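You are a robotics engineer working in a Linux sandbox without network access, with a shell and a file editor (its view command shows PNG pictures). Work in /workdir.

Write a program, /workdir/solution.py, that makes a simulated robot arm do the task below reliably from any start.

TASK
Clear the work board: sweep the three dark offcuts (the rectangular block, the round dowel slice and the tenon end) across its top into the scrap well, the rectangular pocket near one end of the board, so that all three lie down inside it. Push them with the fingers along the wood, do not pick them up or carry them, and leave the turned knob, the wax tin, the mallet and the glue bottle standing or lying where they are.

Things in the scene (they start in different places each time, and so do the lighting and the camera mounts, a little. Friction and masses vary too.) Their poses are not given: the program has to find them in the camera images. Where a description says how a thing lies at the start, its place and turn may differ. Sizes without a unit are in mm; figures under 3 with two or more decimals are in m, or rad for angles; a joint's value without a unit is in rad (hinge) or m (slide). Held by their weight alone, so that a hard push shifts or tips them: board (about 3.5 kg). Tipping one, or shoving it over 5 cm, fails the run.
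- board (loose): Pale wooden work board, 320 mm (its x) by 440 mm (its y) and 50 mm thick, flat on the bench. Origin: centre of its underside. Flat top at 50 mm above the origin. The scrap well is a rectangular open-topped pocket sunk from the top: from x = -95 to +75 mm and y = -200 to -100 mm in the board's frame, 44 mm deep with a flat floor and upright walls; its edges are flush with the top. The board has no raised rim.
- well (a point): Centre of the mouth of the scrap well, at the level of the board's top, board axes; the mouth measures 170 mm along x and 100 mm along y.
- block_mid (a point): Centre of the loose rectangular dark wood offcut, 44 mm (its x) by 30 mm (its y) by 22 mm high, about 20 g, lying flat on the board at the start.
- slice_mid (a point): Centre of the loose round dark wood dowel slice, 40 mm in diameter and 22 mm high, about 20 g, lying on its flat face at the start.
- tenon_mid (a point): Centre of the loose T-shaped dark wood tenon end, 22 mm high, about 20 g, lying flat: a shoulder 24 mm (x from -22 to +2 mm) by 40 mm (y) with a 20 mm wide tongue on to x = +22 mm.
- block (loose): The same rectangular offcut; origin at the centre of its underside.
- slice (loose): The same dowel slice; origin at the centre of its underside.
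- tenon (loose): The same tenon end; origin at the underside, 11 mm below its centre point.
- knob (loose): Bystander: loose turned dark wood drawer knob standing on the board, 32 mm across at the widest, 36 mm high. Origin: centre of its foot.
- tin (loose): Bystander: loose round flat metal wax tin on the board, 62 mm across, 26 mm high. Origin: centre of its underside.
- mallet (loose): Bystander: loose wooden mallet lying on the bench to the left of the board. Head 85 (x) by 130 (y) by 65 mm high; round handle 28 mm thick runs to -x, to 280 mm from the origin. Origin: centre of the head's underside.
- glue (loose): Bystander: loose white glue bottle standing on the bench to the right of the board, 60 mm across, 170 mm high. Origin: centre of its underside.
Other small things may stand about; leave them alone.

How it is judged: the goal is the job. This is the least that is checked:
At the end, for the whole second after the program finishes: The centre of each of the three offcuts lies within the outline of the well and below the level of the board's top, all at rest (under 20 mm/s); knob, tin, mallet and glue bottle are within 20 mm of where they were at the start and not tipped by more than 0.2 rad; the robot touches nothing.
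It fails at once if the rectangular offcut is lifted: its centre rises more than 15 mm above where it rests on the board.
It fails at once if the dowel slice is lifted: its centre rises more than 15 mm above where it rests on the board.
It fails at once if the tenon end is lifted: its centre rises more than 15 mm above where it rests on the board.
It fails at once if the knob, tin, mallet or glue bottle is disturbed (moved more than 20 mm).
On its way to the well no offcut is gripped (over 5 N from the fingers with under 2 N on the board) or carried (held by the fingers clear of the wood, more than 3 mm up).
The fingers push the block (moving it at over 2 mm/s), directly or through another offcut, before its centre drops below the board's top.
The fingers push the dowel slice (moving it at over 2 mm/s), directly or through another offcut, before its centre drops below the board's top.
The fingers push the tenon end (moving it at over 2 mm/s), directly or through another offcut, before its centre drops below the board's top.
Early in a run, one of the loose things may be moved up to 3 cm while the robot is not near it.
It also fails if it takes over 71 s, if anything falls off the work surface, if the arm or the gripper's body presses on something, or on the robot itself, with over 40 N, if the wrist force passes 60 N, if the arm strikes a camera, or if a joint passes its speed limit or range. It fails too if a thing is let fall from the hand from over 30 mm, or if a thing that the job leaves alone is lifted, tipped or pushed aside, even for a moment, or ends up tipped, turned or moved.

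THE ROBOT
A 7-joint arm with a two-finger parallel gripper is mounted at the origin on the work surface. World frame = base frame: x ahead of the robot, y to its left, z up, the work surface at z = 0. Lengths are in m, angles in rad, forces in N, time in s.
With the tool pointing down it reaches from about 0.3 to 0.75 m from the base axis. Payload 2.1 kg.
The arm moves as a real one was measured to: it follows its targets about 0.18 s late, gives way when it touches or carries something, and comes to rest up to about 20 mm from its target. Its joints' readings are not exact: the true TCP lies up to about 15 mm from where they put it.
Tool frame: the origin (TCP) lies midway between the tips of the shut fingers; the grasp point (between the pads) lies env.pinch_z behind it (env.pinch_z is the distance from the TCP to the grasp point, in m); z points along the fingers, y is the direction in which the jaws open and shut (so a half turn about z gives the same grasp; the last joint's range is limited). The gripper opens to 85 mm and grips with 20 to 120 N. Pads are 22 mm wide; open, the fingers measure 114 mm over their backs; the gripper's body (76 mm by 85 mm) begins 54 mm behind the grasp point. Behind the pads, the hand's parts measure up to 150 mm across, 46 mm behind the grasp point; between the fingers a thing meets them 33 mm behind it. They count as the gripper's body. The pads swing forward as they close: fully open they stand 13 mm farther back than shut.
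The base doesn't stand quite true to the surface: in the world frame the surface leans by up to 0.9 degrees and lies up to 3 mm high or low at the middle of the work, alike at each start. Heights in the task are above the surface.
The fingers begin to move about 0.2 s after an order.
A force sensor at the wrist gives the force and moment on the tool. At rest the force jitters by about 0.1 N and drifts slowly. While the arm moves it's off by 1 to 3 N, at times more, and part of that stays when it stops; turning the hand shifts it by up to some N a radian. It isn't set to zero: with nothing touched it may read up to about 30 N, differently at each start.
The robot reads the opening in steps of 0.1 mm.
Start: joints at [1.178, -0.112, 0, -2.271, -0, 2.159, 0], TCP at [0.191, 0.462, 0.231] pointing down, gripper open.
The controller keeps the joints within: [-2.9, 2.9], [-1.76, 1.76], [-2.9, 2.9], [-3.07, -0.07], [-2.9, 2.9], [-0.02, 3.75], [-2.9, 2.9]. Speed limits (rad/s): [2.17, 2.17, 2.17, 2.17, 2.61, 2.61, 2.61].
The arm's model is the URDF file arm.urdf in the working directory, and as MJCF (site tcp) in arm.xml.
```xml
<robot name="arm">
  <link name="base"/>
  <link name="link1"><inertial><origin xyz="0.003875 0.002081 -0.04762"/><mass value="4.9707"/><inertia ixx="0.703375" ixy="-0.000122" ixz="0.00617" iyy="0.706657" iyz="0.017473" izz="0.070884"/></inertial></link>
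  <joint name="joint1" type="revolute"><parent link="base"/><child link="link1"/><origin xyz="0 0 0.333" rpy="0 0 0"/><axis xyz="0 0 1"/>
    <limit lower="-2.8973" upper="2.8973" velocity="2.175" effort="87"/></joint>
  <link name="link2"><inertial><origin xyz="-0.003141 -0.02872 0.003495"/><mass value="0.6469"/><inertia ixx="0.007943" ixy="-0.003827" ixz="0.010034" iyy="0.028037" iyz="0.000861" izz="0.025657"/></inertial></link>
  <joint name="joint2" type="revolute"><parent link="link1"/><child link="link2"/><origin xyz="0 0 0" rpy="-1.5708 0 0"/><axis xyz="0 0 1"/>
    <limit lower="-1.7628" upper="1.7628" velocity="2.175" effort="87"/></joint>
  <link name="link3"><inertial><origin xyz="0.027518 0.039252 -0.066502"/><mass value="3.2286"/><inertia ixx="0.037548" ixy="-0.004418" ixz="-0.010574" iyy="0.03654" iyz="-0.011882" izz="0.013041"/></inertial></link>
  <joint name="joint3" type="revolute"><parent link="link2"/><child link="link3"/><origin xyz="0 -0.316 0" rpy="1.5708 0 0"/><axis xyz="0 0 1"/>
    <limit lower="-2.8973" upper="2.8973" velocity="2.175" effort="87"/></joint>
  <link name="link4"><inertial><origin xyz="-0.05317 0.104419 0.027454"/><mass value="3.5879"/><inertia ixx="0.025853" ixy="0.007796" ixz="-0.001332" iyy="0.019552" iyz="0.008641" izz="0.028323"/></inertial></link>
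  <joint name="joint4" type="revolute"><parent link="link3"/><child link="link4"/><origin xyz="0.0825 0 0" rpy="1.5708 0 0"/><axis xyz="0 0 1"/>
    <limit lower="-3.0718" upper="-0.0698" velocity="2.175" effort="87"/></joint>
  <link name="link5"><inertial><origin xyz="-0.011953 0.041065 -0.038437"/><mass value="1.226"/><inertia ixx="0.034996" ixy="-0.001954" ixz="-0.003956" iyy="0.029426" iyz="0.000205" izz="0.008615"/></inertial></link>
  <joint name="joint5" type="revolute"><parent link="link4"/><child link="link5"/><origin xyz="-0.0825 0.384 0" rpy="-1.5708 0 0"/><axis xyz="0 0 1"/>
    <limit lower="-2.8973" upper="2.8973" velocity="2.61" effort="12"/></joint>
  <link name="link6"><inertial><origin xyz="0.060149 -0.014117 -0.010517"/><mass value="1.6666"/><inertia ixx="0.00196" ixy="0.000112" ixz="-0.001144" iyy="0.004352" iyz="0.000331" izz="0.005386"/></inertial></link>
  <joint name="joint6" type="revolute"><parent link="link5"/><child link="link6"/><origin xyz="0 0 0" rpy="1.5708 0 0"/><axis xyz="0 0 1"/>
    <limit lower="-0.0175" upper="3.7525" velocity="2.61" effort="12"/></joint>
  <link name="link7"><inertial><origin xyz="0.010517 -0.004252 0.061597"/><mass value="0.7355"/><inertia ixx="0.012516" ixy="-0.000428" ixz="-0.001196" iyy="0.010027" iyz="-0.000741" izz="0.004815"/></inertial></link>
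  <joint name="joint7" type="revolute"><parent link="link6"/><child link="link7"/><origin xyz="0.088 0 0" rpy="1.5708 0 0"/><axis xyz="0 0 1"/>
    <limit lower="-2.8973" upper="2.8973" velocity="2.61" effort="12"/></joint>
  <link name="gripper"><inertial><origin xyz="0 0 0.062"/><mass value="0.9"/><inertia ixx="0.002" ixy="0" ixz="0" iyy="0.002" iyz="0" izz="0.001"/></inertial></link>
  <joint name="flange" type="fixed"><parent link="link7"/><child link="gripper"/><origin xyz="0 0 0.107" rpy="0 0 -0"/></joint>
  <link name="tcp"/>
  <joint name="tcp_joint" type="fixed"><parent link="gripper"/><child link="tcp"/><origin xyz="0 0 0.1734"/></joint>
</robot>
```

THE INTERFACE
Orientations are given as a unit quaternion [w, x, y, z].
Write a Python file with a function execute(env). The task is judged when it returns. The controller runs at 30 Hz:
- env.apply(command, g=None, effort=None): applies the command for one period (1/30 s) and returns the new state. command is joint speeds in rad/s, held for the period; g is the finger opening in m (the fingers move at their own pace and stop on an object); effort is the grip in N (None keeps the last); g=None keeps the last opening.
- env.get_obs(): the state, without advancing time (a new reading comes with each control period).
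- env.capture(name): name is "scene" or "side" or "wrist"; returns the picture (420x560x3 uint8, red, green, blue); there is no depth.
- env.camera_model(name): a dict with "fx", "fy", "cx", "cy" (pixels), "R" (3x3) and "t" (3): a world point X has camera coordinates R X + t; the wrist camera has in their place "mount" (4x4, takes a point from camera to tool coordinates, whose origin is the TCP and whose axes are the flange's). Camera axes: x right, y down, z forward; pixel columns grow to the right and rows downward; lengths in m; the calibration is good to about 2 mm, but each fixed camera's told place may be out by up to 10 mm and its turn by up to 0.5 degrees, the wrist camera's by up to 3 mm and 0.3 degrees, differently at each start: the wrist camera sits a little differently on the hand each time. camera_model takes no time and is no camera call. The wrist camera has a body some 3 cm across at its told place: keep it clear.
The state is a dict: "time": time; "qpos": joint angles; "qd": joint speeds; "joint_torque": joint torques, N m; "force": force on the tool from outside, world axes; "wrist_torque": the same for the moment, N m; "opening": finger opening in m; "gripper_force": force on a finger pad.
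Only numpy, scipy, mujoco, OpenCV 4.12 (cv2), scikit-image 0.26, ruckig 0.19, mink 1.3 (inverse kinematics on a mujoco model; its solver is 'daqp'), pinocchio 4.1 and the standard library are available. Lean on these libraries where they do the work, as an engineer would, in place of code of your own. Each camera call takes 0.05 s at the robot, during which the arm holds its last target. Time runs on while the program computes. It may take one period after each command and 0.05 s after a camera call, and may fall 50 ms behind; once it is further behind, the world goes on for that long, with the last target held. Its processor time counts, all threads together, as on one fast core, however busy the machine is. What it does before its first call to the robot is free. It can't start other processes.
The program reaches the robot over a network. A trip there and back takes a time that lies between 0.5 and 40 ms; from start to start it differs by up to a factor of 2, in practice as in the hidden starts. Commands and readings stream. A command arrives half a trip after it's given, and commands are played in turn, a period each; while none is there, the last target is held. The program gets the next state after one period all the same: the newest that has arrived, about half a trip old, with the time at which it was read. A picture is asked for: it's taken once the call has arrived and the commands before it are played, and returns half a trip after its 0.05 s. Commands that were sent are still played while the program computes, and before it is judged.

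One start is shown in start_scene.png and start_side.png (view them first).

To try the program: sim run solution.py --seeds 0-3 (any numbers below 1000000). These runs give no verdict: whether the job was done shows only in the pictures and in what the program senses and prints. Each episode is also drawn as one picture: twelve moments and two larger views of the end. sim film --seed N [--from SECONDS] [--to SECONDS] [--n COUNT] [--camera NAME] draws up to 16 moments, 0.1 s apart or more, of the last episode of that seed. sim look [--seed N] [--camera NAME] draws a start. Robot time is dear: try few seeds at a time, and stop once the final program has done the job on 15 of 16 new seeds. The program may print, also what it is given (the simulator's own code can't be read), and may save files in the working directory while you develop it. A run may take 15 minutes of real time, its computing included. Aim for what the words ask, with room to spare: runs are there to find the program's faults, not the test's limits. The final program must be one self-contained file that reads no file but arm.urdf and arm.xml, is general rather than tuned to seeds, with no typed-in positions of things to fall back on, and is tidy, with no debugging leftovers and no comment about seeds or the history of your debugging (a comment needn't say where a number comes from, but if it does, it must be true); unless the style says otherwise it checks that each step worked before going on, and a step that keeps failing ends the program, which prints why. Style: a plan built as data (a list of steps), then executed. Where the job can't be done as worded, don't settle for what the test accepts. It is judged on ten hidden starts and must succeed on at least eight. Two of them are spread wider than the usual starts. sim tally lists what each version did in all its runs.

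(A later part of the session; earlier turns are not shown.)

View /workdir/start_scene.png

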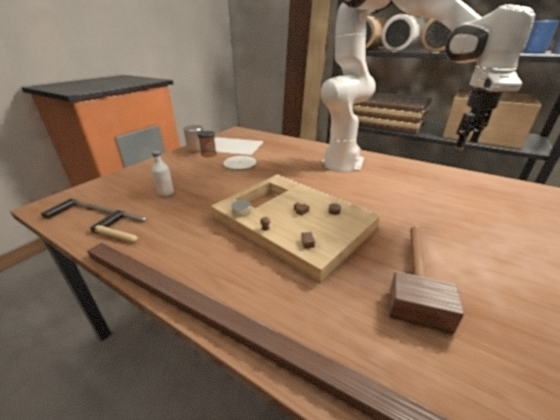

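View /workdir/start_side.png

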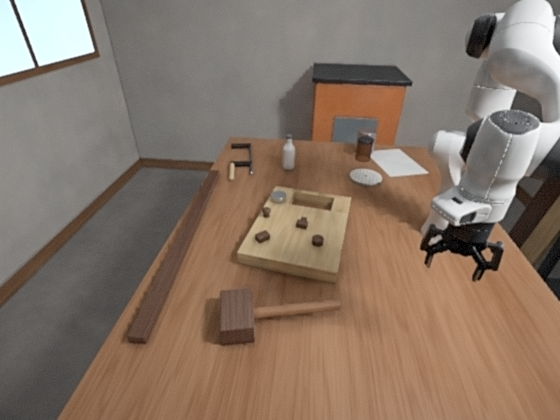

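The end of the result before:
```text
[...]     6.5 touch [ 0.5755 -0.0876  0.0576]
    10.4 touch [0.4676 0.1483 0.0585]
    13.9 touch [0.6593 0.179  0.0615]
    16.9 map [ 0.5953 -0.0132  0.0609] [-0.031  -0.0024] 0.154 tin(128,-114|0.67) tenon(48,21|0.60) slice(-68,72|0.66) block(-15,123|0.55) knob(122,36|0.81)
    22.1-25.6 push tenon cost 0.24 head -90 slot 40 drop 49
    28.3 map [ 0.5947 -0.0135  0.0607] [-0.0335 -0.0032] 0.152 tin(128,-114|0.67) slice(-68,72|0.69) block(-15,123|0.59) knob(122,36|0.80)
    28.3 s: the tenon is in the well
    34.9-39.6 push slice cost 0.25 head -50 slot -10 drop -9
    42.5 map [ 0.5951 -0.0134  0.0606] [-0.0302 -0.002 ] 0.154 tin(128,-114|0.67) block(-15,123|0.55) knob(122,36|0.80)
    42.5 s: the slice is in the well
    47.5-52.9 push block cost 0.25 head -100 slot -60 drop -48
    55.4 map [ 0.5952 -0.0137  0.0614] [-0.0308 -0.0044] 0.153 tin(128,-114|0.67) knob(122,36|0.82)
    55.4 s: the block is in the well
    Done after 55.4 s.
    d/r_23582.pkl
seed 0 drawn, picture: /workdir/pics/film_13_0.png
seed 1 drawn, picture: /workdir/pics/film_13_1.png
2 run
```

```bash
cd /workdir; cat > an.py <<'E'
import pickle,sys,cv2,numpy as np
from solution import *
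np.set_printoptions(precision=1,suppress=True,linewidth=200)
L=pickle.load(open(sys.argv[1],'rb'))
S=L['steps'];T=np.array([s[0] for s in S])
ims=[]
for i,name,t,b in L['tracks']:
    tm,im,tool,_=L['shots'][i]; loc=np.linalg.inv(b)@tool; h=wrap(yaw_of(loc)-np.pi)
    s=S[np.searchsorted(T,tm)-1]
    print('%.1f'%tm,name,t[0]*1e3,'ang %.0f m %.2f'%(np.degrees(t[1]),t[3]),'lead',turned(t[0]-loc[:2,3],-h)*1e3,'h %.0f z %.1f'%(np.degrees(h),loc[2,3]*1e3),'board',b[:2,3]*1e3,'F',s[3])
    v=View(im,L['cams']['wrist'],tool); im=im[...,::-1].copy()
    for p in SHAPES[name].parts:
        q=at_height(turned(p[len(p)//2:,:2],t[1])+t[0],.022); cv2.polylines(im,[v.pixels(b,q).round().astype(np.int32)],True,(0,255,0))
    cv2.polylines(im,[v.pixels(b,at_height(rectangle(WELL_LO,WELL_HI),0)).round().astype(np.int32)],True,(255,0,0))
    cv2.putText(im,'%.1f'%tm,(160,70),0,.6,(255,255,255),2)
    ims.append(im[50:310,150:410])
ims=ims[:48]
while len(ims)%8: ims.append(ims[0]*0)
cv2.imwrite('m.png',cv2.resize(np.vstack([np.hstack(ims[i:i+8]) for i in range(0,len(ims),8)]),None,fx=.85,fy=.85,interpolation=cv2.INTER_AREA))
if len(sys.argv)>2:
  for s in S[::6]: print('%.1f'%s[0],s[1][:3]*1e3,(s[2][:3,3]-s[1][:3])*1e3,s[4]*1e3,s[3])
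E
python an.py d/r_26013.pkl 1 | head -230
```

View /workdir/m.png

View /workdir/pics/film_13_0.png

```text
19.0 block [-34.  41.] ang 165 m 0.89 lead [ 43.  -11.4] h -80 z 72.3 board [539.  -16.6] F [-0.5  4.5 -7.3]
22.9 block [-34.9  42. ] ang 165 m 0.90 lead [43.2 -2.7] h -80 z 6.0 board [539.  -16.6] F [-0.6  4.8 -7.2]
23.1 block [-34.3  42.1] ang 165 m 0.89 lead [43.2 -2.7] h -80 z 7.0 board [539.  -16.6] F [-0.9  4.6 -7. ]
23.3 block [-34.5  39.6] ang 165 m 0.88 lead [38.7 -4.9] h -79 z 7.8 board [539.  -16.6] F [-0.9  5.1 -7. ]
23.6 block [-30.6  32.6] ang 180 m 0.75 lead [29.4 -0.6] h -76 z 7.7 board [539.  -16.6] F [-0.8  5.7 -7.2]
23.8 block [-27.9  22.2] ang 15 m 0.62 lead [25.4  3.7] h -74 z 8.2 board [539.  -16.6] F [-2.   4.7 -6.6]
24.0 block [-26.9  10.4] ang 15 m 0.62 lead [25.2  2.7] h -74 z 8.8 board [539.  -16.6] F [-0.7  4.6 -6.9]
24.2 block [-23.8  -1. ] ang 15 m 0.63 lead [25.2  2.7] h -76 z 9.1 board [539.  -16.6] F [-1.5  4.8 -7. ]
24.4 block [-22.8 -11.3] ang 15 m 0.63 lead [25.2  2.7] h -77 z 9.4 board [540.4 -18.7] F [-1.6  4.9 -7.2]
24.7 block [-20.6 -23.3] ang 15 m 0.63 lead [25.2  2.7] h -78 z 9.6 board [540.4 -18.7] F [-0.5  5.1 -7. ]
24.9 block [-18.8 -34.8] ang 15 m 0.63 lead [25.2  2.7] h -80 z 9.8 board [540.4 -18.7] F [ 0.1  5.  -7.5]
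25.1 block [-17.2 -46.9] ang 15 m 0.63 lead [25.2  2.7] h -81 z 10.0 board [540.4 -18.7] F [-0.1  5.  -7.3]
25.4 block [-16.  -58.8] ang 15 m 0.62 lead [25.2  2.7] h -82 z 10.2 board [540.4 -18.7] F [-0.4  4.4 -6.9]
25.6 block [-12.9 -69.9] ang 180 m 0.64 lead [25.3  3.7] h -85 z 11.3 board [540.4 -18.7] F [-0.   4.5 -7.3]
25.8 block [-10.9 -80.8] ang 180 m 0.65 lead [25.2  2.7] h -87 z 11.1 board [540.4 -18.7] F [ 0.3  5.3 -6.2]
32.1 slice [-100.  148.] ang 0 m 0.83 lead [ 38.  -13.7] h -80 z 73.0 board [536.1 -10.9] F [-0.8  4.8 -7. ]
36.0 slice [-100.6  150.1] ang 0 m 0.85 lead [39.8 -3.2] h -80 z 5.9 board [534.9 -10.6] F [-0.7  4.5 -7.3]
36.2 slice [-100.3  149.3] ang 0 m 0.86 lead [40.8 -3.4] h -80 z 7.0 board [535.  -10.7] F [-0.8  4.7 -7.2]
36.5 slice [-100.   146.7] ang 0 m 0.81 lead [36.8 -2.6] h -79 z 7.6 board [535.5 -10.8] F [-0.9  5.4 -7.3]
36.7 slice [-99.8 138.8] ang 0 m 0.67 lead [27.8 -1.6] h -77 z 7.9 board [536.3 -11. ] F [-1.1  5.4 -7.1]
36.9 slice [-97.9 123.5] ang 0 m 0.66 lead [27.8 -1.6] h -75 z 8.3 board [536.8 -11.1] F [-1.4  4.  -6.9]
37.1 slice [-95.9 111.1] ang 0 m 0.66 lead [27.8 -1.6] h -74 z 8.3 board [537.1 -11.1] F [-1.2  4.2 -7.1]
37.4 slice [-93.2  99.6] ang 0 m 0.66 lead [27.8 -1.6] h -74 z 8.3 board [537.5 -11.2] F [-1.4  4.5 -7.3]
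37.6 slice [-90.2  88.2] ang 0 m 0.66 lead [27.8 -1.6] h -74 z 8.3 board [537.9 -11.3] F [-1.5  4.  -7.5]
37.8 slice [-87.1  75.9] ang 0 m 0.66 lead [28.8 -1.9] h -74 z 8.2 board [538.2 -11.4] F [-1.6  4.6 -6.7]
38.0 slice [-83.1  64.6] ang 0 m 0.68 lead [29.1 -0.9] h -74 z 8.2 board [538.6 -11.5] F [-1.4  4.7 -7. ]
38.3 slice [-80.1  52.9] ang 0 m 0.68 lead [29.1 -0.9] h -75 z 8.1 board [538.7 -11.5] F [-1.3  4.4 -6.5]
38.5 slice [-77.3  41.6] ang 0 m 0.68 lead [29.1 -0.9] h -76 z 8.1 board [538.9 -11.6] F [-1.3  4.3 -6.4]
38.7 slice [-75.   30.2] ang 0 m 0.67 lead [29.1 -0.9] h -77 z 8.1 board [539.4 -11.7] F [-1.3  4.9 -7.1]
39.0 slice [-73.6  18.8] ang 0 m 0.67 lead [28.9 -1.9] h -78 z 8.0 board [539.5 -11.7] F [-1.1  4.4 -6.6]
39.2 slice [-71.6   8.4] ang 0 m 0.66 lead [27.9 -1.7] h -79 z 8.0 board [539.9 -11.8] F [-1.2  5.2 -7.3]
39.4 slice [-69.5  -3.1] ang 0 m 0.66 lead [27.9 -1.7] h -79 z 8.0 board [540.  -11.8] F [-1.   5.3 -6.8]
39.7 slice [-66.7  -8.7] ang 0 m 0.67 lead [29.  -0.9] h -80 z 8.0 board [538.7 -18.6] F [-0.5  5.  -6.9]
39.9 slice [-65.  -19.8] ang 0 m 0.67 lead [29.  -0.9] h -81 z 8.0 board [538.7 -18.6] F [-0.9  4.4 -7.3]
40.1 slice [-63.8 -30.9] ang 0 m 0.67 lead [29.  -0.9] h -83 z 8.0 board [539.2 -19. ] F [-0.8  5.7 -7.1]
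40.3 slice [-63.4 -41.1] ang 0 m 0.66 lead [27.9 -1.8] h -84 z 8.0 board [539.1 -19.4] F [-0.   5.6 -6.4]
40.6 slice [-62.4 -52.6] ang 0 m 0.66 lead [27.9 -1.8] h -85 z 8.0 board [539.4 -19.4] F [ 0.8  4.6 -7. ]
40.8 slice [-61.5 -64.2] ang 0 m 0.66 lead [27.9 -1.8] h -86 z 8.0 board [539.4 -19.4] F [ 0.3  4.5 -6.8]
41.0 slice [-61.1 -75.9] ang 0 m 0.67 lead [27.9 -1.8] h -87 z 8.0 board [539.7 -19.5] F [ 0.3  4.5 -7.3]
41.2 slice [-59.6 -88.5] ang 0 m 0.52 lead [29.  -0.8] h -87 z 8.1 board [539.7 -19.5] F [ 0.7  4.9 -6.6]
47.2 tenon [61. 10.] ang 90 m 0.85 lead [44.5 -8. ] h -80 z 73.8 board [539.9 -17.7] F [-0.8  4.8 -6.8]
50.2 tenon [60.7 11.2] ang 90 m 0.81 lead [46.3 -3.3] h -80 z 5.8 board [538.7 -17.4] F [-0.3  4.6 -7. ]
50.4 tenon [60.3 10.5] ang 90 m 0.80 lead [46.2 -4.3] h -81 z 6.1 board [537.9 -17.3] F [-0.6  4.9 -7. ]
50.6 tenon [60.5  7.9] ang 90 m 0.76 lead [39.2 -3.5] h -83 z 6.2 board [538.2 -17.3] F [-0.2  4.9 -7. ]
50.9 tenon [58.7 -1.2] ang 75 m 0.68 lead [33.  -6.1] h -86 z 6.4 board [538.7 -17.4] F [-0.2  5.5 -6.8]
51.1 tenon [ 57.2 -11.7] ang 60 m 0.59 lead [30.9 -9. ] h -88 z 6.5 board [538.9 -17.5] F [ 0.5  4.7 -7.4]
51.3 tenon [ 58.2 -21.4] ang 60 m 0.57 lead [28.9 -9. ] h -89 z 6.0 board [538.1 -16.5] F [ 1.   4.8 -6.4]
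51.6 tenon [ 52. -31.] ang 60 m 0.52 lead [ 27.9 -10. ] h -89 z 5.2 board [538.1 -17.1] F [ 1.3  5.1 -7.6]
51.8 tenon [ 45.2 -41.8] ang 60 m 0.51 lead [ 26.9 -10. ] h -90 z 6.2 board [538.3 -18.1] F [ 0.6  5.  -7.3]
52.0 tenon [ 37.8 -57.1] ang 45 m 0.51 lead [ 28.9 -11. ] h -90 z 7.3 board [538.4 -18.2] F [ 0.3  4.6 -8.1]
52.2 tenon [ 32.  -68.3] ang 45 m 0.53 lead [ 27.9 -11. ] h -90 z 7.9 board [538.4 -18.2] F [ 1.3  5.3 -7.6]
52.5 tenon [ 26.3 -80.8] ang 45 m 0.49 lead [ 28.9 -11. ] h -91 z 7.9 board [538.4 -18.2] F [ 1.2  4.4 -6.7]
0.1 [191.2 461.4 228.7] [-0.   0.1 -0. ] [-0.   0.   0.   0.4 -0.1 -0. ] [ 2.3  4.5 -7.5]
0.3 [202.9 445.3 233.8] [-11.6  16.1  -5.2] [ 0.  -0.   0.   2.5 -1.  -0. ] [ 2.1  5.1 -7.3]
0.6 [246.8 384.6 253.4] [-41.   66.1 -24.1] [ 0.2 -0.8  0.5  4.4 -1.8 -1.6] [ 0.5  7.  -9.6]
0.8 [304.6 304.8 279. ] [-45.   89.4 -33.3] [ 0.2 -0.8  0.5  4.4 -1.8 -1.6] [ 0.9  3.8 -6.9]
0.9 [362.6 224.8 304.8] [-38.2  80.7 -27. ] [ 0.2 -0.8  0.5  4.4 -1.8 -1.6] [ 5.5  1.3 -8.4]
1.1 [420.5 144.8 330.5] [-44.8  73.  -27.1] [ 0.2 -0.8  0.5  4.4 -1.8 -1.6] [ 8.   1.6 -7.2]
1.4 [478.4  64.8 356.2] [-55.1  69.9 -28.3] [ 0.2 -0.8  0.5  4.4 -1.8 -1.6] [ 7.2  1.7 -9.6]
1.6 [530.8  -7.6 379.5] [-57.6  61.5 -22.1] [ 0.2 -0.8  0.5  4.4 -1.8 -1.6] [ 8.4 -0.5 -6.3]
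1.8 [553.4 -38.7 389.5] [-32.1  23.8 -10.4] [ 0.2 -0.8  0.5  4.4 -1.8 -1.6] [10.  -3.4 -6.6]
1.9 [554.5 -40.2 390. ] [-5.9 -5.  -6.5] [ 0.2 -0.8  0.5  4.4 -1.8 -1.6] [11.2 -4.9 -7.4]
2.1 [554.5 -40.2 390. ] [-0.4 -3.8 -6.4] [  1.2   1.6   3.5   4.9   5.8 -11.7] [ 9.1 -3.4 -8.1]
2.4 [554.5 -40.2 390. ] [-1.3 -0.7 -1. ] [  1.5   2.6   5.3   5.1  10.5 -16.9] [ 9.3 -3.8 -7.4]
2.9 [554.4 -40.2 389.8] [-0.3 -0.2  1.4] [  2.1   2.8   5.    5.3  13.4 -18.5] [ 9.3 -4.  -7.7]
3.1 [551.2 -42.5 375.2] [ 3.   2.1 15.3] [  2.2   2.9   4.6   5.4  14.4 -18.1] [ 9.3 -3.8 -7.2]
3.3 [541.7 -49.2 332.4] [10.6  9.4 47.4] [  2.    2.5   3.    5.3  13.2 -12.1] [ 9.4 -3.  -5.3]
3.5 [530.8 -57.  283.1] [18.6 13.1 53.4] [  2.    2.5   3.    5.3  13.2 -12.1] [ 9.2 -0.4 -7.9]
3.7 [519.9 -64.8 233.7] [18.8 11.5 48.5] [  2.    2.5   3.    5.3  13.2 -12.1] [ 6.6  0.3 -7.8]
3.9 [509.  -72.5 184.4] [16.2 11.3 48.9] [  2.    2.5   3.    5.3  13.2 -12.1] [ 7.1  3.7 -6.8]
4.1 [500.2 -78.8 144.4] [12.1 10.4 41. ] [  2.    2.5   3.    5.3  13.2 -12.1] [ 4.4  3.3 -6.1]
4.3 [497.7 -80.5 133.4] [ 3.8  6.4 12.1] [  2.    2.5   3.    5.3  13.2 -12.1] [ 1.8  4.1 -7.4]
4.5 [497.8 -80.5 130.2] [0.4 5.2 2.7] [1.8 1.  2.9 4.3 5.1 3.3] [ 1.4  5.2 -8. ]
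4.7 [498.5 -80.6 103.9] [ 2.   4.5 27.5] [ 1.1 -1.2  2.9  2.9 -5.2 16.1] [ 1.1  4.2 -6.4]
4.9 [499.1 -80.6  83.9] [ 0.3  2.8 27.1] [ 0.5 -2.1  1.8  2.7 -7.4 18.7] [ 0.8  3.9 -6.8]
5.1 [499.1 -80.6  83.4] [-1.8  1.9  2.5] [ 0.8 -2.4  1.   2.7 -7.6 18.4] [ 0.9  4.1 -8.9]
5.3 [499.1 -80.6  80.9] [-1.9  1.9  0.5] [ 1.7 -3.3  1.3  2.4 -9.9 17.4] [ 0.7  4.4 -7.1]
5.5 [499.1 -80.6  75.9] [-0.7  1.1  5.9] [  2.3  -4.    1.8   2.3 -11.4  16.5] [ 0.6  4.6 -6.9]
5.7 [499.1 -80.6  70.9] [0.2 0.3 8.9] [  2.4  -4.3   0.5   2.5 -11.   15.9] [ 1.2  4.7 -6.6]
5.9 [499.1 -80.6  65.9] [ 0.4 -0.1  7.5] [ 2.3 -4.4 -1.3  2.9 -9.9 15.6] [ 1.1  4.3 -6.6]
6.1 [499.1 -80.6  60.9] [ 0.2 -0.1  5. ] [ 2.2 -4.3 -2.1  3.1 -9.3 15.4] [ 0.8  5.  -6.9]
6.3 [499.1 -80.6  55.9] [ 0.1 -0.1  3.9] [ 2.1 -4.3 -2.   3.3 -9.3 15.2] [ 0.5  4.6 -7.1]
6.5 [499.1 -80.6  51.7] [ 0.3 -0.1  4.8] [ 2.  -4.3 -1.8  3.4 -9.5 15. ] [-3.8  5.8  0.9]
6.7 [499.1 -80.6  67.8] [  0.3  -0.1 -11.2] [ 1.9 -4.2 -3.2  3.6 -9.4 14.8] [-3.5  5.5  0.9]
6.9 [499.1 -80.6 111.5] [  1.9  -0.4 -50.8] [ 1.7 -4.1 -3.4  3.9 -8.9 14.6] [ 1.   4.4 -8. ]
7.1 [499.1 -80.6 131.4] [  4.7  -1.  -37.8] [ 1.7 -4.1 -3.4  3.9 -8.9 14.6] [ 1.1  4.6 -6.4]
7.3 [500.1 -77.4 131.6] [ 4.7 -4.3 -6.8] [ 0.8 -3.9 -1.8  4.3 -6.4 14.6] [ 0.6  4.5 -6.3]
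7.5 [511.9 -39.4 131.6] [ -8.3 -40.3  -4.1] [-1.4 -3.2  0.2  5.8  2.1 14.5] [ 0.5  3.5 -7.5]
7.7 [535.5  36.1 131.6] [-26.8 -80.4  -2.6] [-1.8 -2.5  0.8  6.1  4.3 13.7] [-1.4  2.4 -7.8]
7.9 [559.4 112.9 131.6] [-30.5 -76.7   2.9] [-1.8 -2.5  0.8  6.1  4.3 13.7] [ 0.9  6.3 -5.9]
8.1 [572.4 154.6 131.6] [-22.7 -38.9   3.7] [-1.8 -2.5  0.8  6.1  4.3 13.7] [ 0.7  7.6 -7.2]
8.3 [573.8 159.1 131.5] [-10.4  -3.   -0.2] [-1.8 -2.5  0.8  6.1  4.3 13.7] [ 1.1  6.5 -7.3]
8.5 [573.8 159.1 117. ] [-4.9 -0.9 11.3] [ 0.8 -2.5  1.5  4.6  8.9 -0.1] [ 0.3  4.5 -6.7]
8.7 [573.8 159.1  87.2] [-6.  -3.2 31.4] [  2.9  -1.7   1.9   3.7  12.2 -13.4] [ 0.7  4.  -7. ]
8.9 [573.8 159.1  70.7] [-6.1 -3.3 20.5] [  2.9  -1.7   1.9   3.7  12.2 -13.4] [ 0.5  4.4 -8.3]
9.1 [573.8 159.1  70.6] [-5.8 -3.2 -1.6] [  4.2  -1.    1.5   4.8   8.3 -15.8] [ 0.5  4.3 -8. ]
9.3 [573.8 159.1  70.6] [-2.6 -2.3 -1.9] [  6.3   0.3   2.7   7.1  -0.2 -20. ] [ 0.7  4.7 -6.7]
9.5 [573.8 159.1  65.6] [ 0.9 -1.4  5.2] [  6.7   1.1   3.    8.5  -5.  -22.4] [ 0.9  4.5 -7.2]
9.7 [573.8 159.1  60.6] [ 2.5 -0.9  9.2] [  5.9   1.6   1.8   8.9  -6.5 -23.2] [ 0.8  4.2 -6.7]
9.9 [573.8 159.1  55.6] [ 3.1 -0.8  8.4] [  4.7   2.   -0.3   8.9  -6.2 -23.1] [ 0.6  4.9 -7. ]
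10.1 [573.8 159.1  52.7] [ 3.3 -0.7  7.4] [  3.3   2.3  -1.7   8.8  -5.7 -22.6] [-2.   3.2 -1.4]
10.3 [573.8 159.1  75. ] [  3.3  -0.7 -14.9] [  1.9   2.6  -4.7   8.6  -4.9 -21.8] [-1.6  3.2 -1. ]
10.5 [573.8 159.1 118.8] [  4.9   0.  -53.2] [  0.6   2.8  -5.4   8.4  -3.9 -21.2] [ 1.4  4.6 -8.5]
10.7 [573.8 159.1 133.3] [  5.6   0.7 -32.9] [  0.6   2.8  -5.4   8.4  -3.9 -21.2] [ 1.5  4.1 -5.3]
10.9 [580.  157.7 133.3] [-0.8  2.2 -6.2] [ -0.6   2.7  -3.    7.2   0.1 -20.9] [ 0.7  4.4 -5.9]
11.1 [621.7 148.3 133.3] [-41.8  10.9  -4.2] [ -2.2   2.2  -0.8   4.9   8.5 -20.4] [-0.8  5.1 -8.3]
11.3 [664.5 138.8 133.3] [-54.8  13.5   3.5] [ -1.6   1.9  -0.2   4.4  10.5 -20. ] [-0.4  5.1 -6. ]
11.5 [671.4 137.3 133.3] [-19.7   2.7   3.6] [ -1.6   1.9  -0.2   4.4  10.5 -20. ] [ 2.7  4.  -8.6]
11.7 [671.4 137.3 123.3] [-5.1  0.4  5.6] [ 1.8  1.8  0.   3.9 12.8 -5.9] [ 1.2  4.2 -7. ]
11.9 [671.4 137.3  93.9] [-3.3  0.8 26.9] [ 3.4  1.5  1.8  3.8 13.6  8.4] [ 0.6  4.1 -6.6]
12.1 [671.4 137.3  73. ] [-4.7  0.5 23.8] [ 3.6  1.4  1.8  3.9 13.3 10.2] [ 1.3  5.2 -7.2]
12.3 [671.4 137.3  72.3] [-4.6  0.5 -0.2] [ 4.3  1.3  1.5  4.6 10.2 11.5] [ 0.7  5.3 -8.5]
12.5 [671.4 137.3  72.3] [-2.7  0.9 -2.9] [ 6.2  1.1  2.7  6.7  0.4 14.9] [ 0.3  5.  -6.8]
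12.7 [671.4 137.3  68.1] [1.  1.7 3.5] [ 6.6  0.5  3.4  8.  -5.6 17. ] [ 0.8  4.5 -7.4]
12.9 [671.4 137.3  63.1] [2.8 2.  8.7] [ 5.8 -0.3  2.8  8.6 -7.8 17.8] [ 0.6  4.8 -6.9]
13.1 [671.4 137.3  58.1] [3.8 2.2 9.7] [ 4.3 -1.2  0.6  8.6 -7.7 17.7] [ 1.4  4.8 -7.1]
13.3 [671.4 137.3  53.1] [3.7 2.  8.1] [ 2.7 -2.2 -1.2  8.6 -6.9 17.2] [-3.2  4.9 -3.4]
13.5 [671.4 137.3  54.6] [3.7 2.  6.4] [ 1.1 -3.1 -3.6  8.4 -5.6 16.7] [-2.   4.4  1. ]
13.7 [671.4 137.3  89.6] [  3.8   2.  -28.1] [-0.6 -4.  -7.5  8.2 -4.2 16.2] [-0.3  5.1 -5.9]
13.9 [671.4 137.3 129.7] [  6.2   1.  -55.7] [-1.4 -4.4 -7.8  8.1 -3.3 15.9] [ 0.2  4.9 -9.1]
14.1 [671.4 137.3 136.1] [  5.1  -0.3 -22.7] [-1.4 -4.4 -7.8  8.1 -3.3 15.9] [ 1.3  5.2 -4.7]
14.3 [668.7 133.1 142.8] [  6.9   3.7 -11.8] [-3.2 -4.2 -4.2  6.6  4.  16.4] [ 0.9  4.6 -6.5]
14.5 [654.2 110.9 178. ] [ 18.1  20.6 -44.3] [-4.8 -4.  -1.2  5.4 10.9 14. ] [ 1.4  5.6 -8.3]
14.7 [633.8  79.5 227.8] [ 29.4  29.5 -60.6] [-5.2 -4.  -0.3  5.3 11.5 12.5] [ 3.2  4.9 -8.4]
14.9 [613.3  48.1 277.9] [ 31.1  26.5 -51.4] [-5.2 -4.  -0.3  5.3 11.5 12.5] [ 5.1  2.  -8.6]
15.1 [592.8  16.6 327.9] [ 27.5  24.5 -46. ] [-5.2 -4.  -0.3  5.3 11.5 12.5] [ 6.3  2.8 -6.1]
15.3 [573.5 -13.  374.9] [ 22.9  22.6 -44.5] [-5.2 -4.  -0.3  5.3 11.5 12.5] [ 8.9 -0.1 -7.9]
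15.5 [564.5 -26.8 396.8] [  7.7   7.5 -24.2] [-5.2 -4.  -0.3  5.3 11.5 12.5] [ 8.8 -3.3 -6.5]
15.7 [564.  -27.6 398.1] [-3.4 -4.8 -2.7] [-4.9 -3.6 -0.2  5.3 11.7  8.3] [ 9.6 -4.2 -6.4]
15.9 [564.  -27.6 398.1] [-4.2 -5.1 -2. ] [ -3.2  -1.3   0.6   5.4  13.5 -10.5] [ 9.3 -3.6 -7.3]
16.1 [564.  -27.6 398.1] [-4.3 -4.4 -2.4] [ -1.3   0.8   1.6   5.4  14.5 -18.7] [ 9.3 -3.9 -7.2]
16.6 [564.  -27.6 398. ] [-2.  -0.8 -1.5] [  0.5   2.4   2.6   5.4  15.  -20.4] [ 9.2 -4.1 -7.4]
16.8 [562.6 -24.1 388.7] [-0.4 -4.   7.8] [  1.3   2.7   3.3   5.4  15.1 -19.3] [ 9.1 -4.  -7.5]
17.0 [557.1 -10.8 352.6] [  4.8 -11.6  38.2] [  1.9   2.7   3.2   5.3  14.1 -14.1] [ 8.8 -4.2 -4.9]
17.2 [550.2   6.  307.1] [ 11.7 -14.4  50.7] [  1.9   2.7   2.8   5.3  13.4 -12.3] [ 9.9 -2.4 -7.1]
17.4 [543.3  22.8 261.6] [ 13.5 -13.7  46.5] [  1.9   2.7   2.8   5.3  13.4 -12.3] [ 7.5  0.4 -9.6]
17.6 [536.4  39.6 216.1] [ 12.1 -13.4  45.2] [  1.9   2.7   2.8   5.3  13.4 -12.3] [ 6.7  4.5 -8.5]
17.8 [529.5  56.3 170.9] [ 10.5 -13.5  45.6] [  1.9   2.7   2.8   5.3  13.4 -12.3] [ 4.6  4.6 -6.8]
18.0 [524.7  68.  139.2] [ 7.2 -8.9 32.8] [  1.9   2.7   2.8   5.3  13.4 -12.3] [ 0.4  4.7 -7.7]
18.2 [523.8  70.1 133.4] [1.6 0.1 6. ] [  1.9   2.7   2.8   5.3  13.4 -12.3] [-0.9  3.8 -9. ]
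18.4 [523.8  70.1 133.4] [ 1.1  2.2 -0.7] [ 1.6  1.8  2.8  7.   2.3 10.1] [-0.8  4.6 -6.8]
18.6 [523.8  70.1 133.4] [ 3.6  2.6 -0.3] [ 0.7  0.7  2.9  8.2 -6.4 19.6] [-0.6  4.8 -7.4]
18.8 [523.8  70.1 133.4] [ 3.9  2.6 -1.8] [ -1.   -0.4   3.3   8.8 -11.2  21.1] [-0.9  5.1 -7. ]
19.1 [523.1  70.5 130.3] [2.8 2.  0.8] [ -2.4  -1.5   4.4   9.1 -13.6  19.4] [-0.5  4.4 -7.1]
19.3 [518.   73.3 106.5] [ 6.1 -1.1 22.2] [ -3.1  -2.5   5.2   9.1 -14.5  17.2] [-1.   4.6 -6.3]
19.5 [516.2  74.3  98.4] [-0.4 -3.2 15. ] [ -3.4  -2.7   4.8   9.  -13.9  16.1] [-0.9  4.7 -7.2]
19.7 [516.2  74.3  98.4] [-4.9 -3.8  3.8] [ -2.   -1.4   2.2   8.7 -12.1  14.3] [-0.8  4.4 -7.9]
19.9 [516.2  74.3  98.4] [-4.7 -3.6  2.4] [  0.2   0.3   0.9   8.4 -10.8  12.1] [-1.1  4.5 -7. ]
20.1 [516.2  74.3  98.4] [-4.8 -2.5  1.7] [ 2.2  1.7 -0.1  8.1 -9.3  9.4] [-0.6  4.4 -7. ]
20.3 [516.2  74.3  98.4] [-4.9 -1.5  0.3] [ 4.4  2.6 -0.6  7.9 -8.   5.7] [-0.8  4.6 -7. ]
20.5 [516.2  74.3  98.4] [-3.3 -1.  -0.3] [ 6.4  3.1 -0.5  7.6 -7.1  1.4] [-0.7  4.4 -7.3]
20.7 [516.2  74.3  95.5] [-0.8 -0.6  2.5] [ 7.3  3.5 -0.4  7.4 -5.7 -3. ] [-0.5  4.6 -7.4]
20.9 [516.4  74.4  83.6] [-0.3 -0.6 11.7] [ 7.4  3.7 -0.2  7.  -4.  -7.4] [-0.7  4.4 -7.2]
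21.1 [516.6  74.6  71.6] [-0.2 -0.6 13.2] [  7.5   4.   -1.1   6.9  -3.7 -11.9] [-0.2  4.7 -6.7]
21.3 [516.6  74.6  66.4] [ 0.1 -0.4  4.5] [  7.5   4.2  -1.9   6.8  -4.1 -16.2] [-0.9  5.4 -7.6]
21.5 [516.6  74.6  66.4] [-0.2 -0.2 -3.4] [  7.5   4.3  -1.4   6.9  -5.5 -19.2] [-0.8  4.7 -7.8]
21.7 [516.6  74.6  66.4] [ 1.   0.2 -2.9] [  7.4   4.3   0.1   7.   -7.2 -20.7] [-0.8  4.5 -7.2]
21.9 [516.6  74.6  66.4] [ 1.9  0.4 -2.3] [  6.7   4.2   1.2   7.   -7.8 -21.1] [-0.7  4.8 -7.1]
22.1 [516.6  74.6  66.4] [ 2.   0.4 -2.3] [  5.9   4.    2.2   6.9  -8.1 -21.1] [-0.7  4.7 -6.9]
22.3 [516.6  74.6  66.4] [ 2.   0.4 -2.3] [  5.    3.9   3.2   6.8  -8.4 -20.9] [-0.7  4.8 -7.2]
22.5 [516.6  74.6  66.4] [ 2.   0.4 -2.3] [  4.2   3.7   4.2   6.7  -8.8 -20.7] [-0.5  4.7 -7.2]
22.7 [516.6  74.6  66.4] [ 2.   0.4 -2.3] [  3.3   3.5   5.2   6.6  -9.1 -20.5] [-0.7  4.8 -7.3]
23.0 [514.9  67.7  66.3] [ 4.   7.4 -1.5] [  2.4   3.4   6.1   6.5  -9.2 -20.3] [-1.   4.5 -7.3]
23.2 [512.6  53.7  66.1] [ 7.3 18.7 -0.1] [  0.7   1.3   6.5   6.3  -8.4 -12.7] [-0.9  5.4 -6.9]
23.5 [509.7  39.5  65.9] [ 7.7 16.2 -0. ] [-2.  -2.3  6.6  6.1 -7.8  1.2] [-0.8  5.7 -7.2]
23.8 [511.   25.6  65.8] [0.2 8.7 0.4] [-3.5 -3.3  6.6  6.2 -9.7 10.4] [-0.9  4.8 -7.4]
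24.1 [513.6  11.7  65.7] [-2.3  9.   1. ] [ -3.6  -3.5   6.3   6.4 -12.3  14.5] [-2.   5.  -7.9]
24.3 [515.1  -2.3  65.6] [-2.8  9.2  1.3] [ -3.   -3.7   5.9   6.4 -13.6  12.9] [-1.2  4.3 -6.2]
24.6 [515.9 -16.3  65.5] [-3.1  9.1  1.6] [ -2.   -3.6   5.3   6.4 -14.    7.9] [-0.8  4.7 -6.6]
24.8 [516.4 -30.3  65.3] [-3.7  9.9  1.8] [ -0.7  -3.3   4.6   6.5 -13.7   2.1] [ 0.1  5.  -7.5]
25.2 [516.7 -44.4  65.2] [-4.7  7.   2. ] [  1.   -3.    3.7   6.5 -13.1  -3.7] [-0.4  4.5 -7.2]
25.4 [516.4 -58.5  65.1] [-5.1  7.6  2.5] [  3.2  -2.7   2.8   6.6 -12.2 -11.7] [-0.4  4.8 -7.4]
25.7 [516.1 -72.6  64.9] [-3.6  8.8  3.5] [  5.3  -2.6   1.5   6.5 -10.3 -19.4] [-0.5  4.4 -6.7]
26.0 [514.9 -86.6  64.8] [-0.5  9.8  2.3] [  6.5  -2.7   0.2   6.6  -7.3 -24.3] [ 0.4  4.8 -6.5]
26.2 [ 512.8 -100.5   64.6] [ 1.9 12.8  1. ] [  6.9  -2.7  -0.5   6.8  -4.3 -26.9] [ 1.   4.9 -7.6]
26.4 [ 510.3 -114.3   64.4] [ 3.3 12.3 -0.1] [  6.7  -2.8  -0.6   7.   -1.6 -27.7] [ 1.2  3.7 -7. ]
26.6 [ 509.8 -116.6   64.4] [ 1.8  1.4 -0.7] [  6.2  -2.7  -0.4   7.2   0.8 -25.2] [ 1.4  3.8 -7.4]
26.8 [ 509.8 -116.6   67.6] [ 1.3 -1.5 -3.9] [  5.5  -2.4  -0.1   7.4   3.2 -18.8] [ 1.4  4.5 -7.4]
27.0 [ 509.8 -116.6  100.1] [  2.6  -1.8 -34.7] [  4.8  -1.7   0.4   7.7   5.7 -11.7] [ 0.7  4.7 -7.9]
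27.2 [ 509.8 -116.6  129.5] [  5.6  -2.5 -41.4] [ 4.2 -1.3  1.8  7.6  6.2 -8.2] [ 0.9  3.9 -7.8]
27.4 [ 509.9 -116.5  131.6] [ 7.2 -2.9 -7.6] [ 3.6 -1.1  2.5  7.6  6.1 -7. ] [ 0.8  5.  -6.5]
27.6 [ 512.8 -111.4  147. ] [  3.5  -7.8 -14. ] [ 0.6  0.1  3.1  7.5  7.9 -0. ] [ 1.3  4.7 -7. ]
27.8 [521.3 -96.2 192.3] [ -7.  -18.3 -51.1] [-1.3  1.6  4.2  6.9  7.8  2. ] [ 1.5  4.6 -8.2]
28.0 [531.1 -78.8 244.6] [ -9.4 -18.1 -59.2] [-1.3  1.6  4.2  6.9  7.8  2. ] [ 4.7  3.1 -8.4]
28.2 [541.  -61.3 296.8] [ -9.9 -14.8 -51.6] [-1.3  1.6  4.2  6.9  7.8  2. ] [ 7.7  4.2 -7.4]
28.4 [550.8 -43.9 349. ] [-12.  -14.8 -49.7] [-1.3  1.6  4.2  6.9  7.8  2. ] [ 7.   1.7 -6.5]
28.6 [558.3 -30.6 388.8] [-11.7 -11.2 -38.3] [-1.3  1.6  4.2  6.9  7.8  2. ] [ 9.5 -2.2 -7.7]
28.8 [560.1 -27.5 398. ] [-9.5 -1.3 -5.5] [-1.3  1.6  4.2  6.9  7.8  2. ] [ 8.5 -3.4 -6. ]
29.0 [560.1 -27.5 398. ] [-6.2  1.   4.8] [  0.8   1.3   2.9   6.7  12.2 -10.2] [ 9.6 -3.1 -6.2]
29.2 [560.1 -27.5 398. ] [-2.4  0.8 -0.5] [  2.9   0.9   1.7   6.1  16.8 -19.7] [ 9.8 -4.3 -7.4]
29.4 [560.1 -27.5 398. ] [ 0.8  0.6 -3.5] [  3.3   0.6   2.6   5.3  17.3 -22.2] [ 9.3 -4.2 -7.2]
29.9 [559.  -24.6 394.5] [ 2.7 -2.3  2.4] [  2.6   0.3   3.5   4.4  16.2 -21.4] [ 9.4 -3.7 -7.5]
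30.1 [550.9  -2.  367. ] [ 10.3 -22.1  28.5] [  1.8   0.2   3.6   3.5  15.2 -18.4] [ 9.1 -5.  -6. ]
30.3 [537.8  34.6 322.4] [ 20.8 -35.6  47.9] [  1.4   0.3   3.2   3.2  14.2 -15.2] [10.  -2.  -7.4]
30.5 [524.5  71.9 277. ] [ 26.1 -32.7  43.8] [  1.4   0.3   3.2   3.2  14.2 -15.2] [ 8.8 -0.8 -8.7]
30.7 [511.1 109.2 231.6] [ 24.4 -30.5  40.9] [  1.4   0.3   3.2   3.2  14.2 -15.2] [ 6.7  1.7 -7.5]
30.9 [497.8 146.5 186.2] [ 19.3 -31.4  43.6] [  1.4   0.3   3.2   3.2  14.2 -15.2] [ 3.6  4.6 -7.2]
31.1 [486.3 178.6 147.1] [ 13.1 -27.6  41.2] [  1.4   0.3   3.2   3.2  14.2 -15.2] [ 1.9  4.5 -7.4]
31.3 [482.5 189.2 134.2] [ 3.4 -8.2 15.3] [  1.4   0.3   3.2   3.2  14.2 -15.2] [-0.1  7.2 -9.4]
31.5 [482.5 189.3 134. ] [-0.8  1.6 -0.4] [ 1.6  0.   3.   4.9  9.2 -3.1] [-0.8  5.4 -7.5]
31.7 [482.5 189.3 134. ] [ 1.2  2.3 -0. ] [ 1.7 -0.8  3.2  8.1 -0.4 12.4] [-0.4  4.8 -7.2]
31.9 [482.5 189.3 134. ] [ 2.9  3.  -0. ] [ 0.7 -1.9  3.1  9.8 -6.5 18.1] [-0.6  4.8 -6.9]
32.1 [482.5 189.3 134. ] [ 2.6  2.5 -2.1] [-0.6 -3.2  3.4 10.3 -9.8 18.7] [-0.7  4.8 -6.9]
32.3 [478.4 191.9 120. ] [ 5.8 -0.7 11.3] [ -1.5  -4.2   4.5  10.2 -11.7  17.6] [-0.6  4.5 -6.9]
32.5 [472.4 195.7  99.8] [ 7.1 -6.  22.5] [ -2.4  -4.4   4.7   9.6 -11.8  16.5] [-0.3  4.6 -6.4]
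32.7 [472.1 195.8  98.9] [-1.8 -6.1  7.3] [ -2.3  -3.5   3.5   9.  -11.   15.3] [-0.6  4.7 -7. ]
32.9 [472.1 195.8  98.9] [-3.5 -5.   2.9] [-0.9 -1.   1.5  7.8 -9.8 10.3] [-1.   4.4 -7. ]
33.1 [472.1 195.8  98.9] [-3.7 -3.9  2.2] [ 0.6  1.   0.3  6.7 -8.6  4.2] [-0.8  4.9 -7. ]
33.3 [472.1 195.8  98.9] [-4.1 -3.1  1. ] [ 2.3  2.5 -0.5  5.5 -7.5 -2.8] [-0.4  4.5 -7. ]
33.5 [472.1 195.8  98.9] [-4.  -2.4 -0.2] [  4.1   3.8  -0.6   4.5  -6.7 -10. ] [-0.9  4.6 -7.1]
33.7 [472.1 195.8  98.9] [-2.  -1.  -0.4] [  5.6   4.6  -0.5   3.5  -5.9 -15. ] [-1.   4.7 -7. ]
33.9 [472.3 195.9  90.1] [-0.4  0.   8. ] [  6.1   4.8  -0.3   2.2  -4.6 -17.3] [-0.4  4.6 -6.4]
34.1 [472.4 196.   78.1] [-0.5  0.1 13.3] [  6.2   4.7  -0.6   1.2  -3.9 -17.8] [-0.6  4.6 -6.6]
34.3 [472.6 196.1  67.5] [-0.2  0.2 11. ] [  6.3   4.6  -1.6   0.6  -4.1 -17.5] [-0.3  4.5 -7.8]
34.5 [472.6 196.1  66.9] [-0.3  0.2 -0.9] [  6.4   4.5  -1.9   0.2  -5.  -16.9] [-0.7  5.1 -7.2]
34.7 [472.6 196.1  66.9] [ 0.1  0.3 -3.5] [  6.5   4.4  -0.7   0.3  -6.9 -16.3] [-0.5  4.7 -6.9]
34.9 [472.6 196.1  66.9] [ 1.4  1.  -2.5] [  6.2   4.1   0.6   0.1  -8.4 -15.8] [-0.3  4.7 -7.1]
35.1 [472.6 196.1  66.9] [ 1.7  1.1 -2.3] [  5.5   3.7   1.7  -0.4  -9.1 -15.3] [-0.5  4.5 -7.3]
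35.3 [472.6 196.1  66.9] [ 1.7  1.1 -2.3] [  4.7   3.2   2.7  -0.9  -9.7 -14.7] [-0.6  4.5 -7.2]
35.5 [472.6 196.1  66.9] [ 1.7  1.1 -2.3] [  4.    2.7   3.7  -1.4 -10.3 -14.2] [-0.6  4.5 -7.1]
35.7 [472.6 196.1  66.9] [ 1.7  1.1 -2.3] [  3.2   2.2   4.7  -1.9 -10.9 -13.7] [-0.2  4.7 -7.2]
35.9 [472.6 196.1  66.9] [ 1.7  1.1 -2.2] [  2.5   1.7   5.7  -2.4 -11.6 -13.2] [-0.7  4.5 -7.3]
36.3 [469.6 182.2  66.8] [ 5.3 14.9 -0.6] [  1.5   0.9   6.4  -3.1 -11.6 -11.6] [-0.9  5.  -7.5]
36.5 [467.6 168.2  66.6] [ 4.8 17.8 -0.2] [ -0.3  -3.2   6.6  -3.8 -11.5   1.2] [ 0.3  4.1 -7.7]
36.8 [467.3 154.2  66.5] [ 2.4 12.2  0.2] [ -1.7  -6.1   6.7  -3.5 -13.6  13.1] [-1.4  5.  -6.8]
37.0 [467.8 140.2  66.3] [ 0.1 10.6  0.5] [ -2.3  -6.9   6.6  -3.2 -15.5  20.2] [-1.   3.8 -7.5]
37.3 [468.7 126.2  66.2] [-0.9 11.   0.4] [ -2.4  -7.2   6.4  -3.3 -16.6  22.9] [-1.4  4.5 -7.3]
37.6 [469.7 112.2  66.1] [-0.8  8.1  0.3] [ -2.3  -7.2   6.3  -3.5 -17.   23.5] [-1.6  4.5 -7.8]
37.9 [470.8  98.3  66. ] [-0.6  8.5  0.3] [ -2.3  -7.2   6.2  -3.8 -17.1  23.2] [-2.1  4.2 -6.8]
38.1 [471.9  84.3  65.8] [-0.6  9.   0.2] [ -2.3  -7.2   6.1  -4.1 -17.1  22.7] [-1.7  3.9 -6.3]
```

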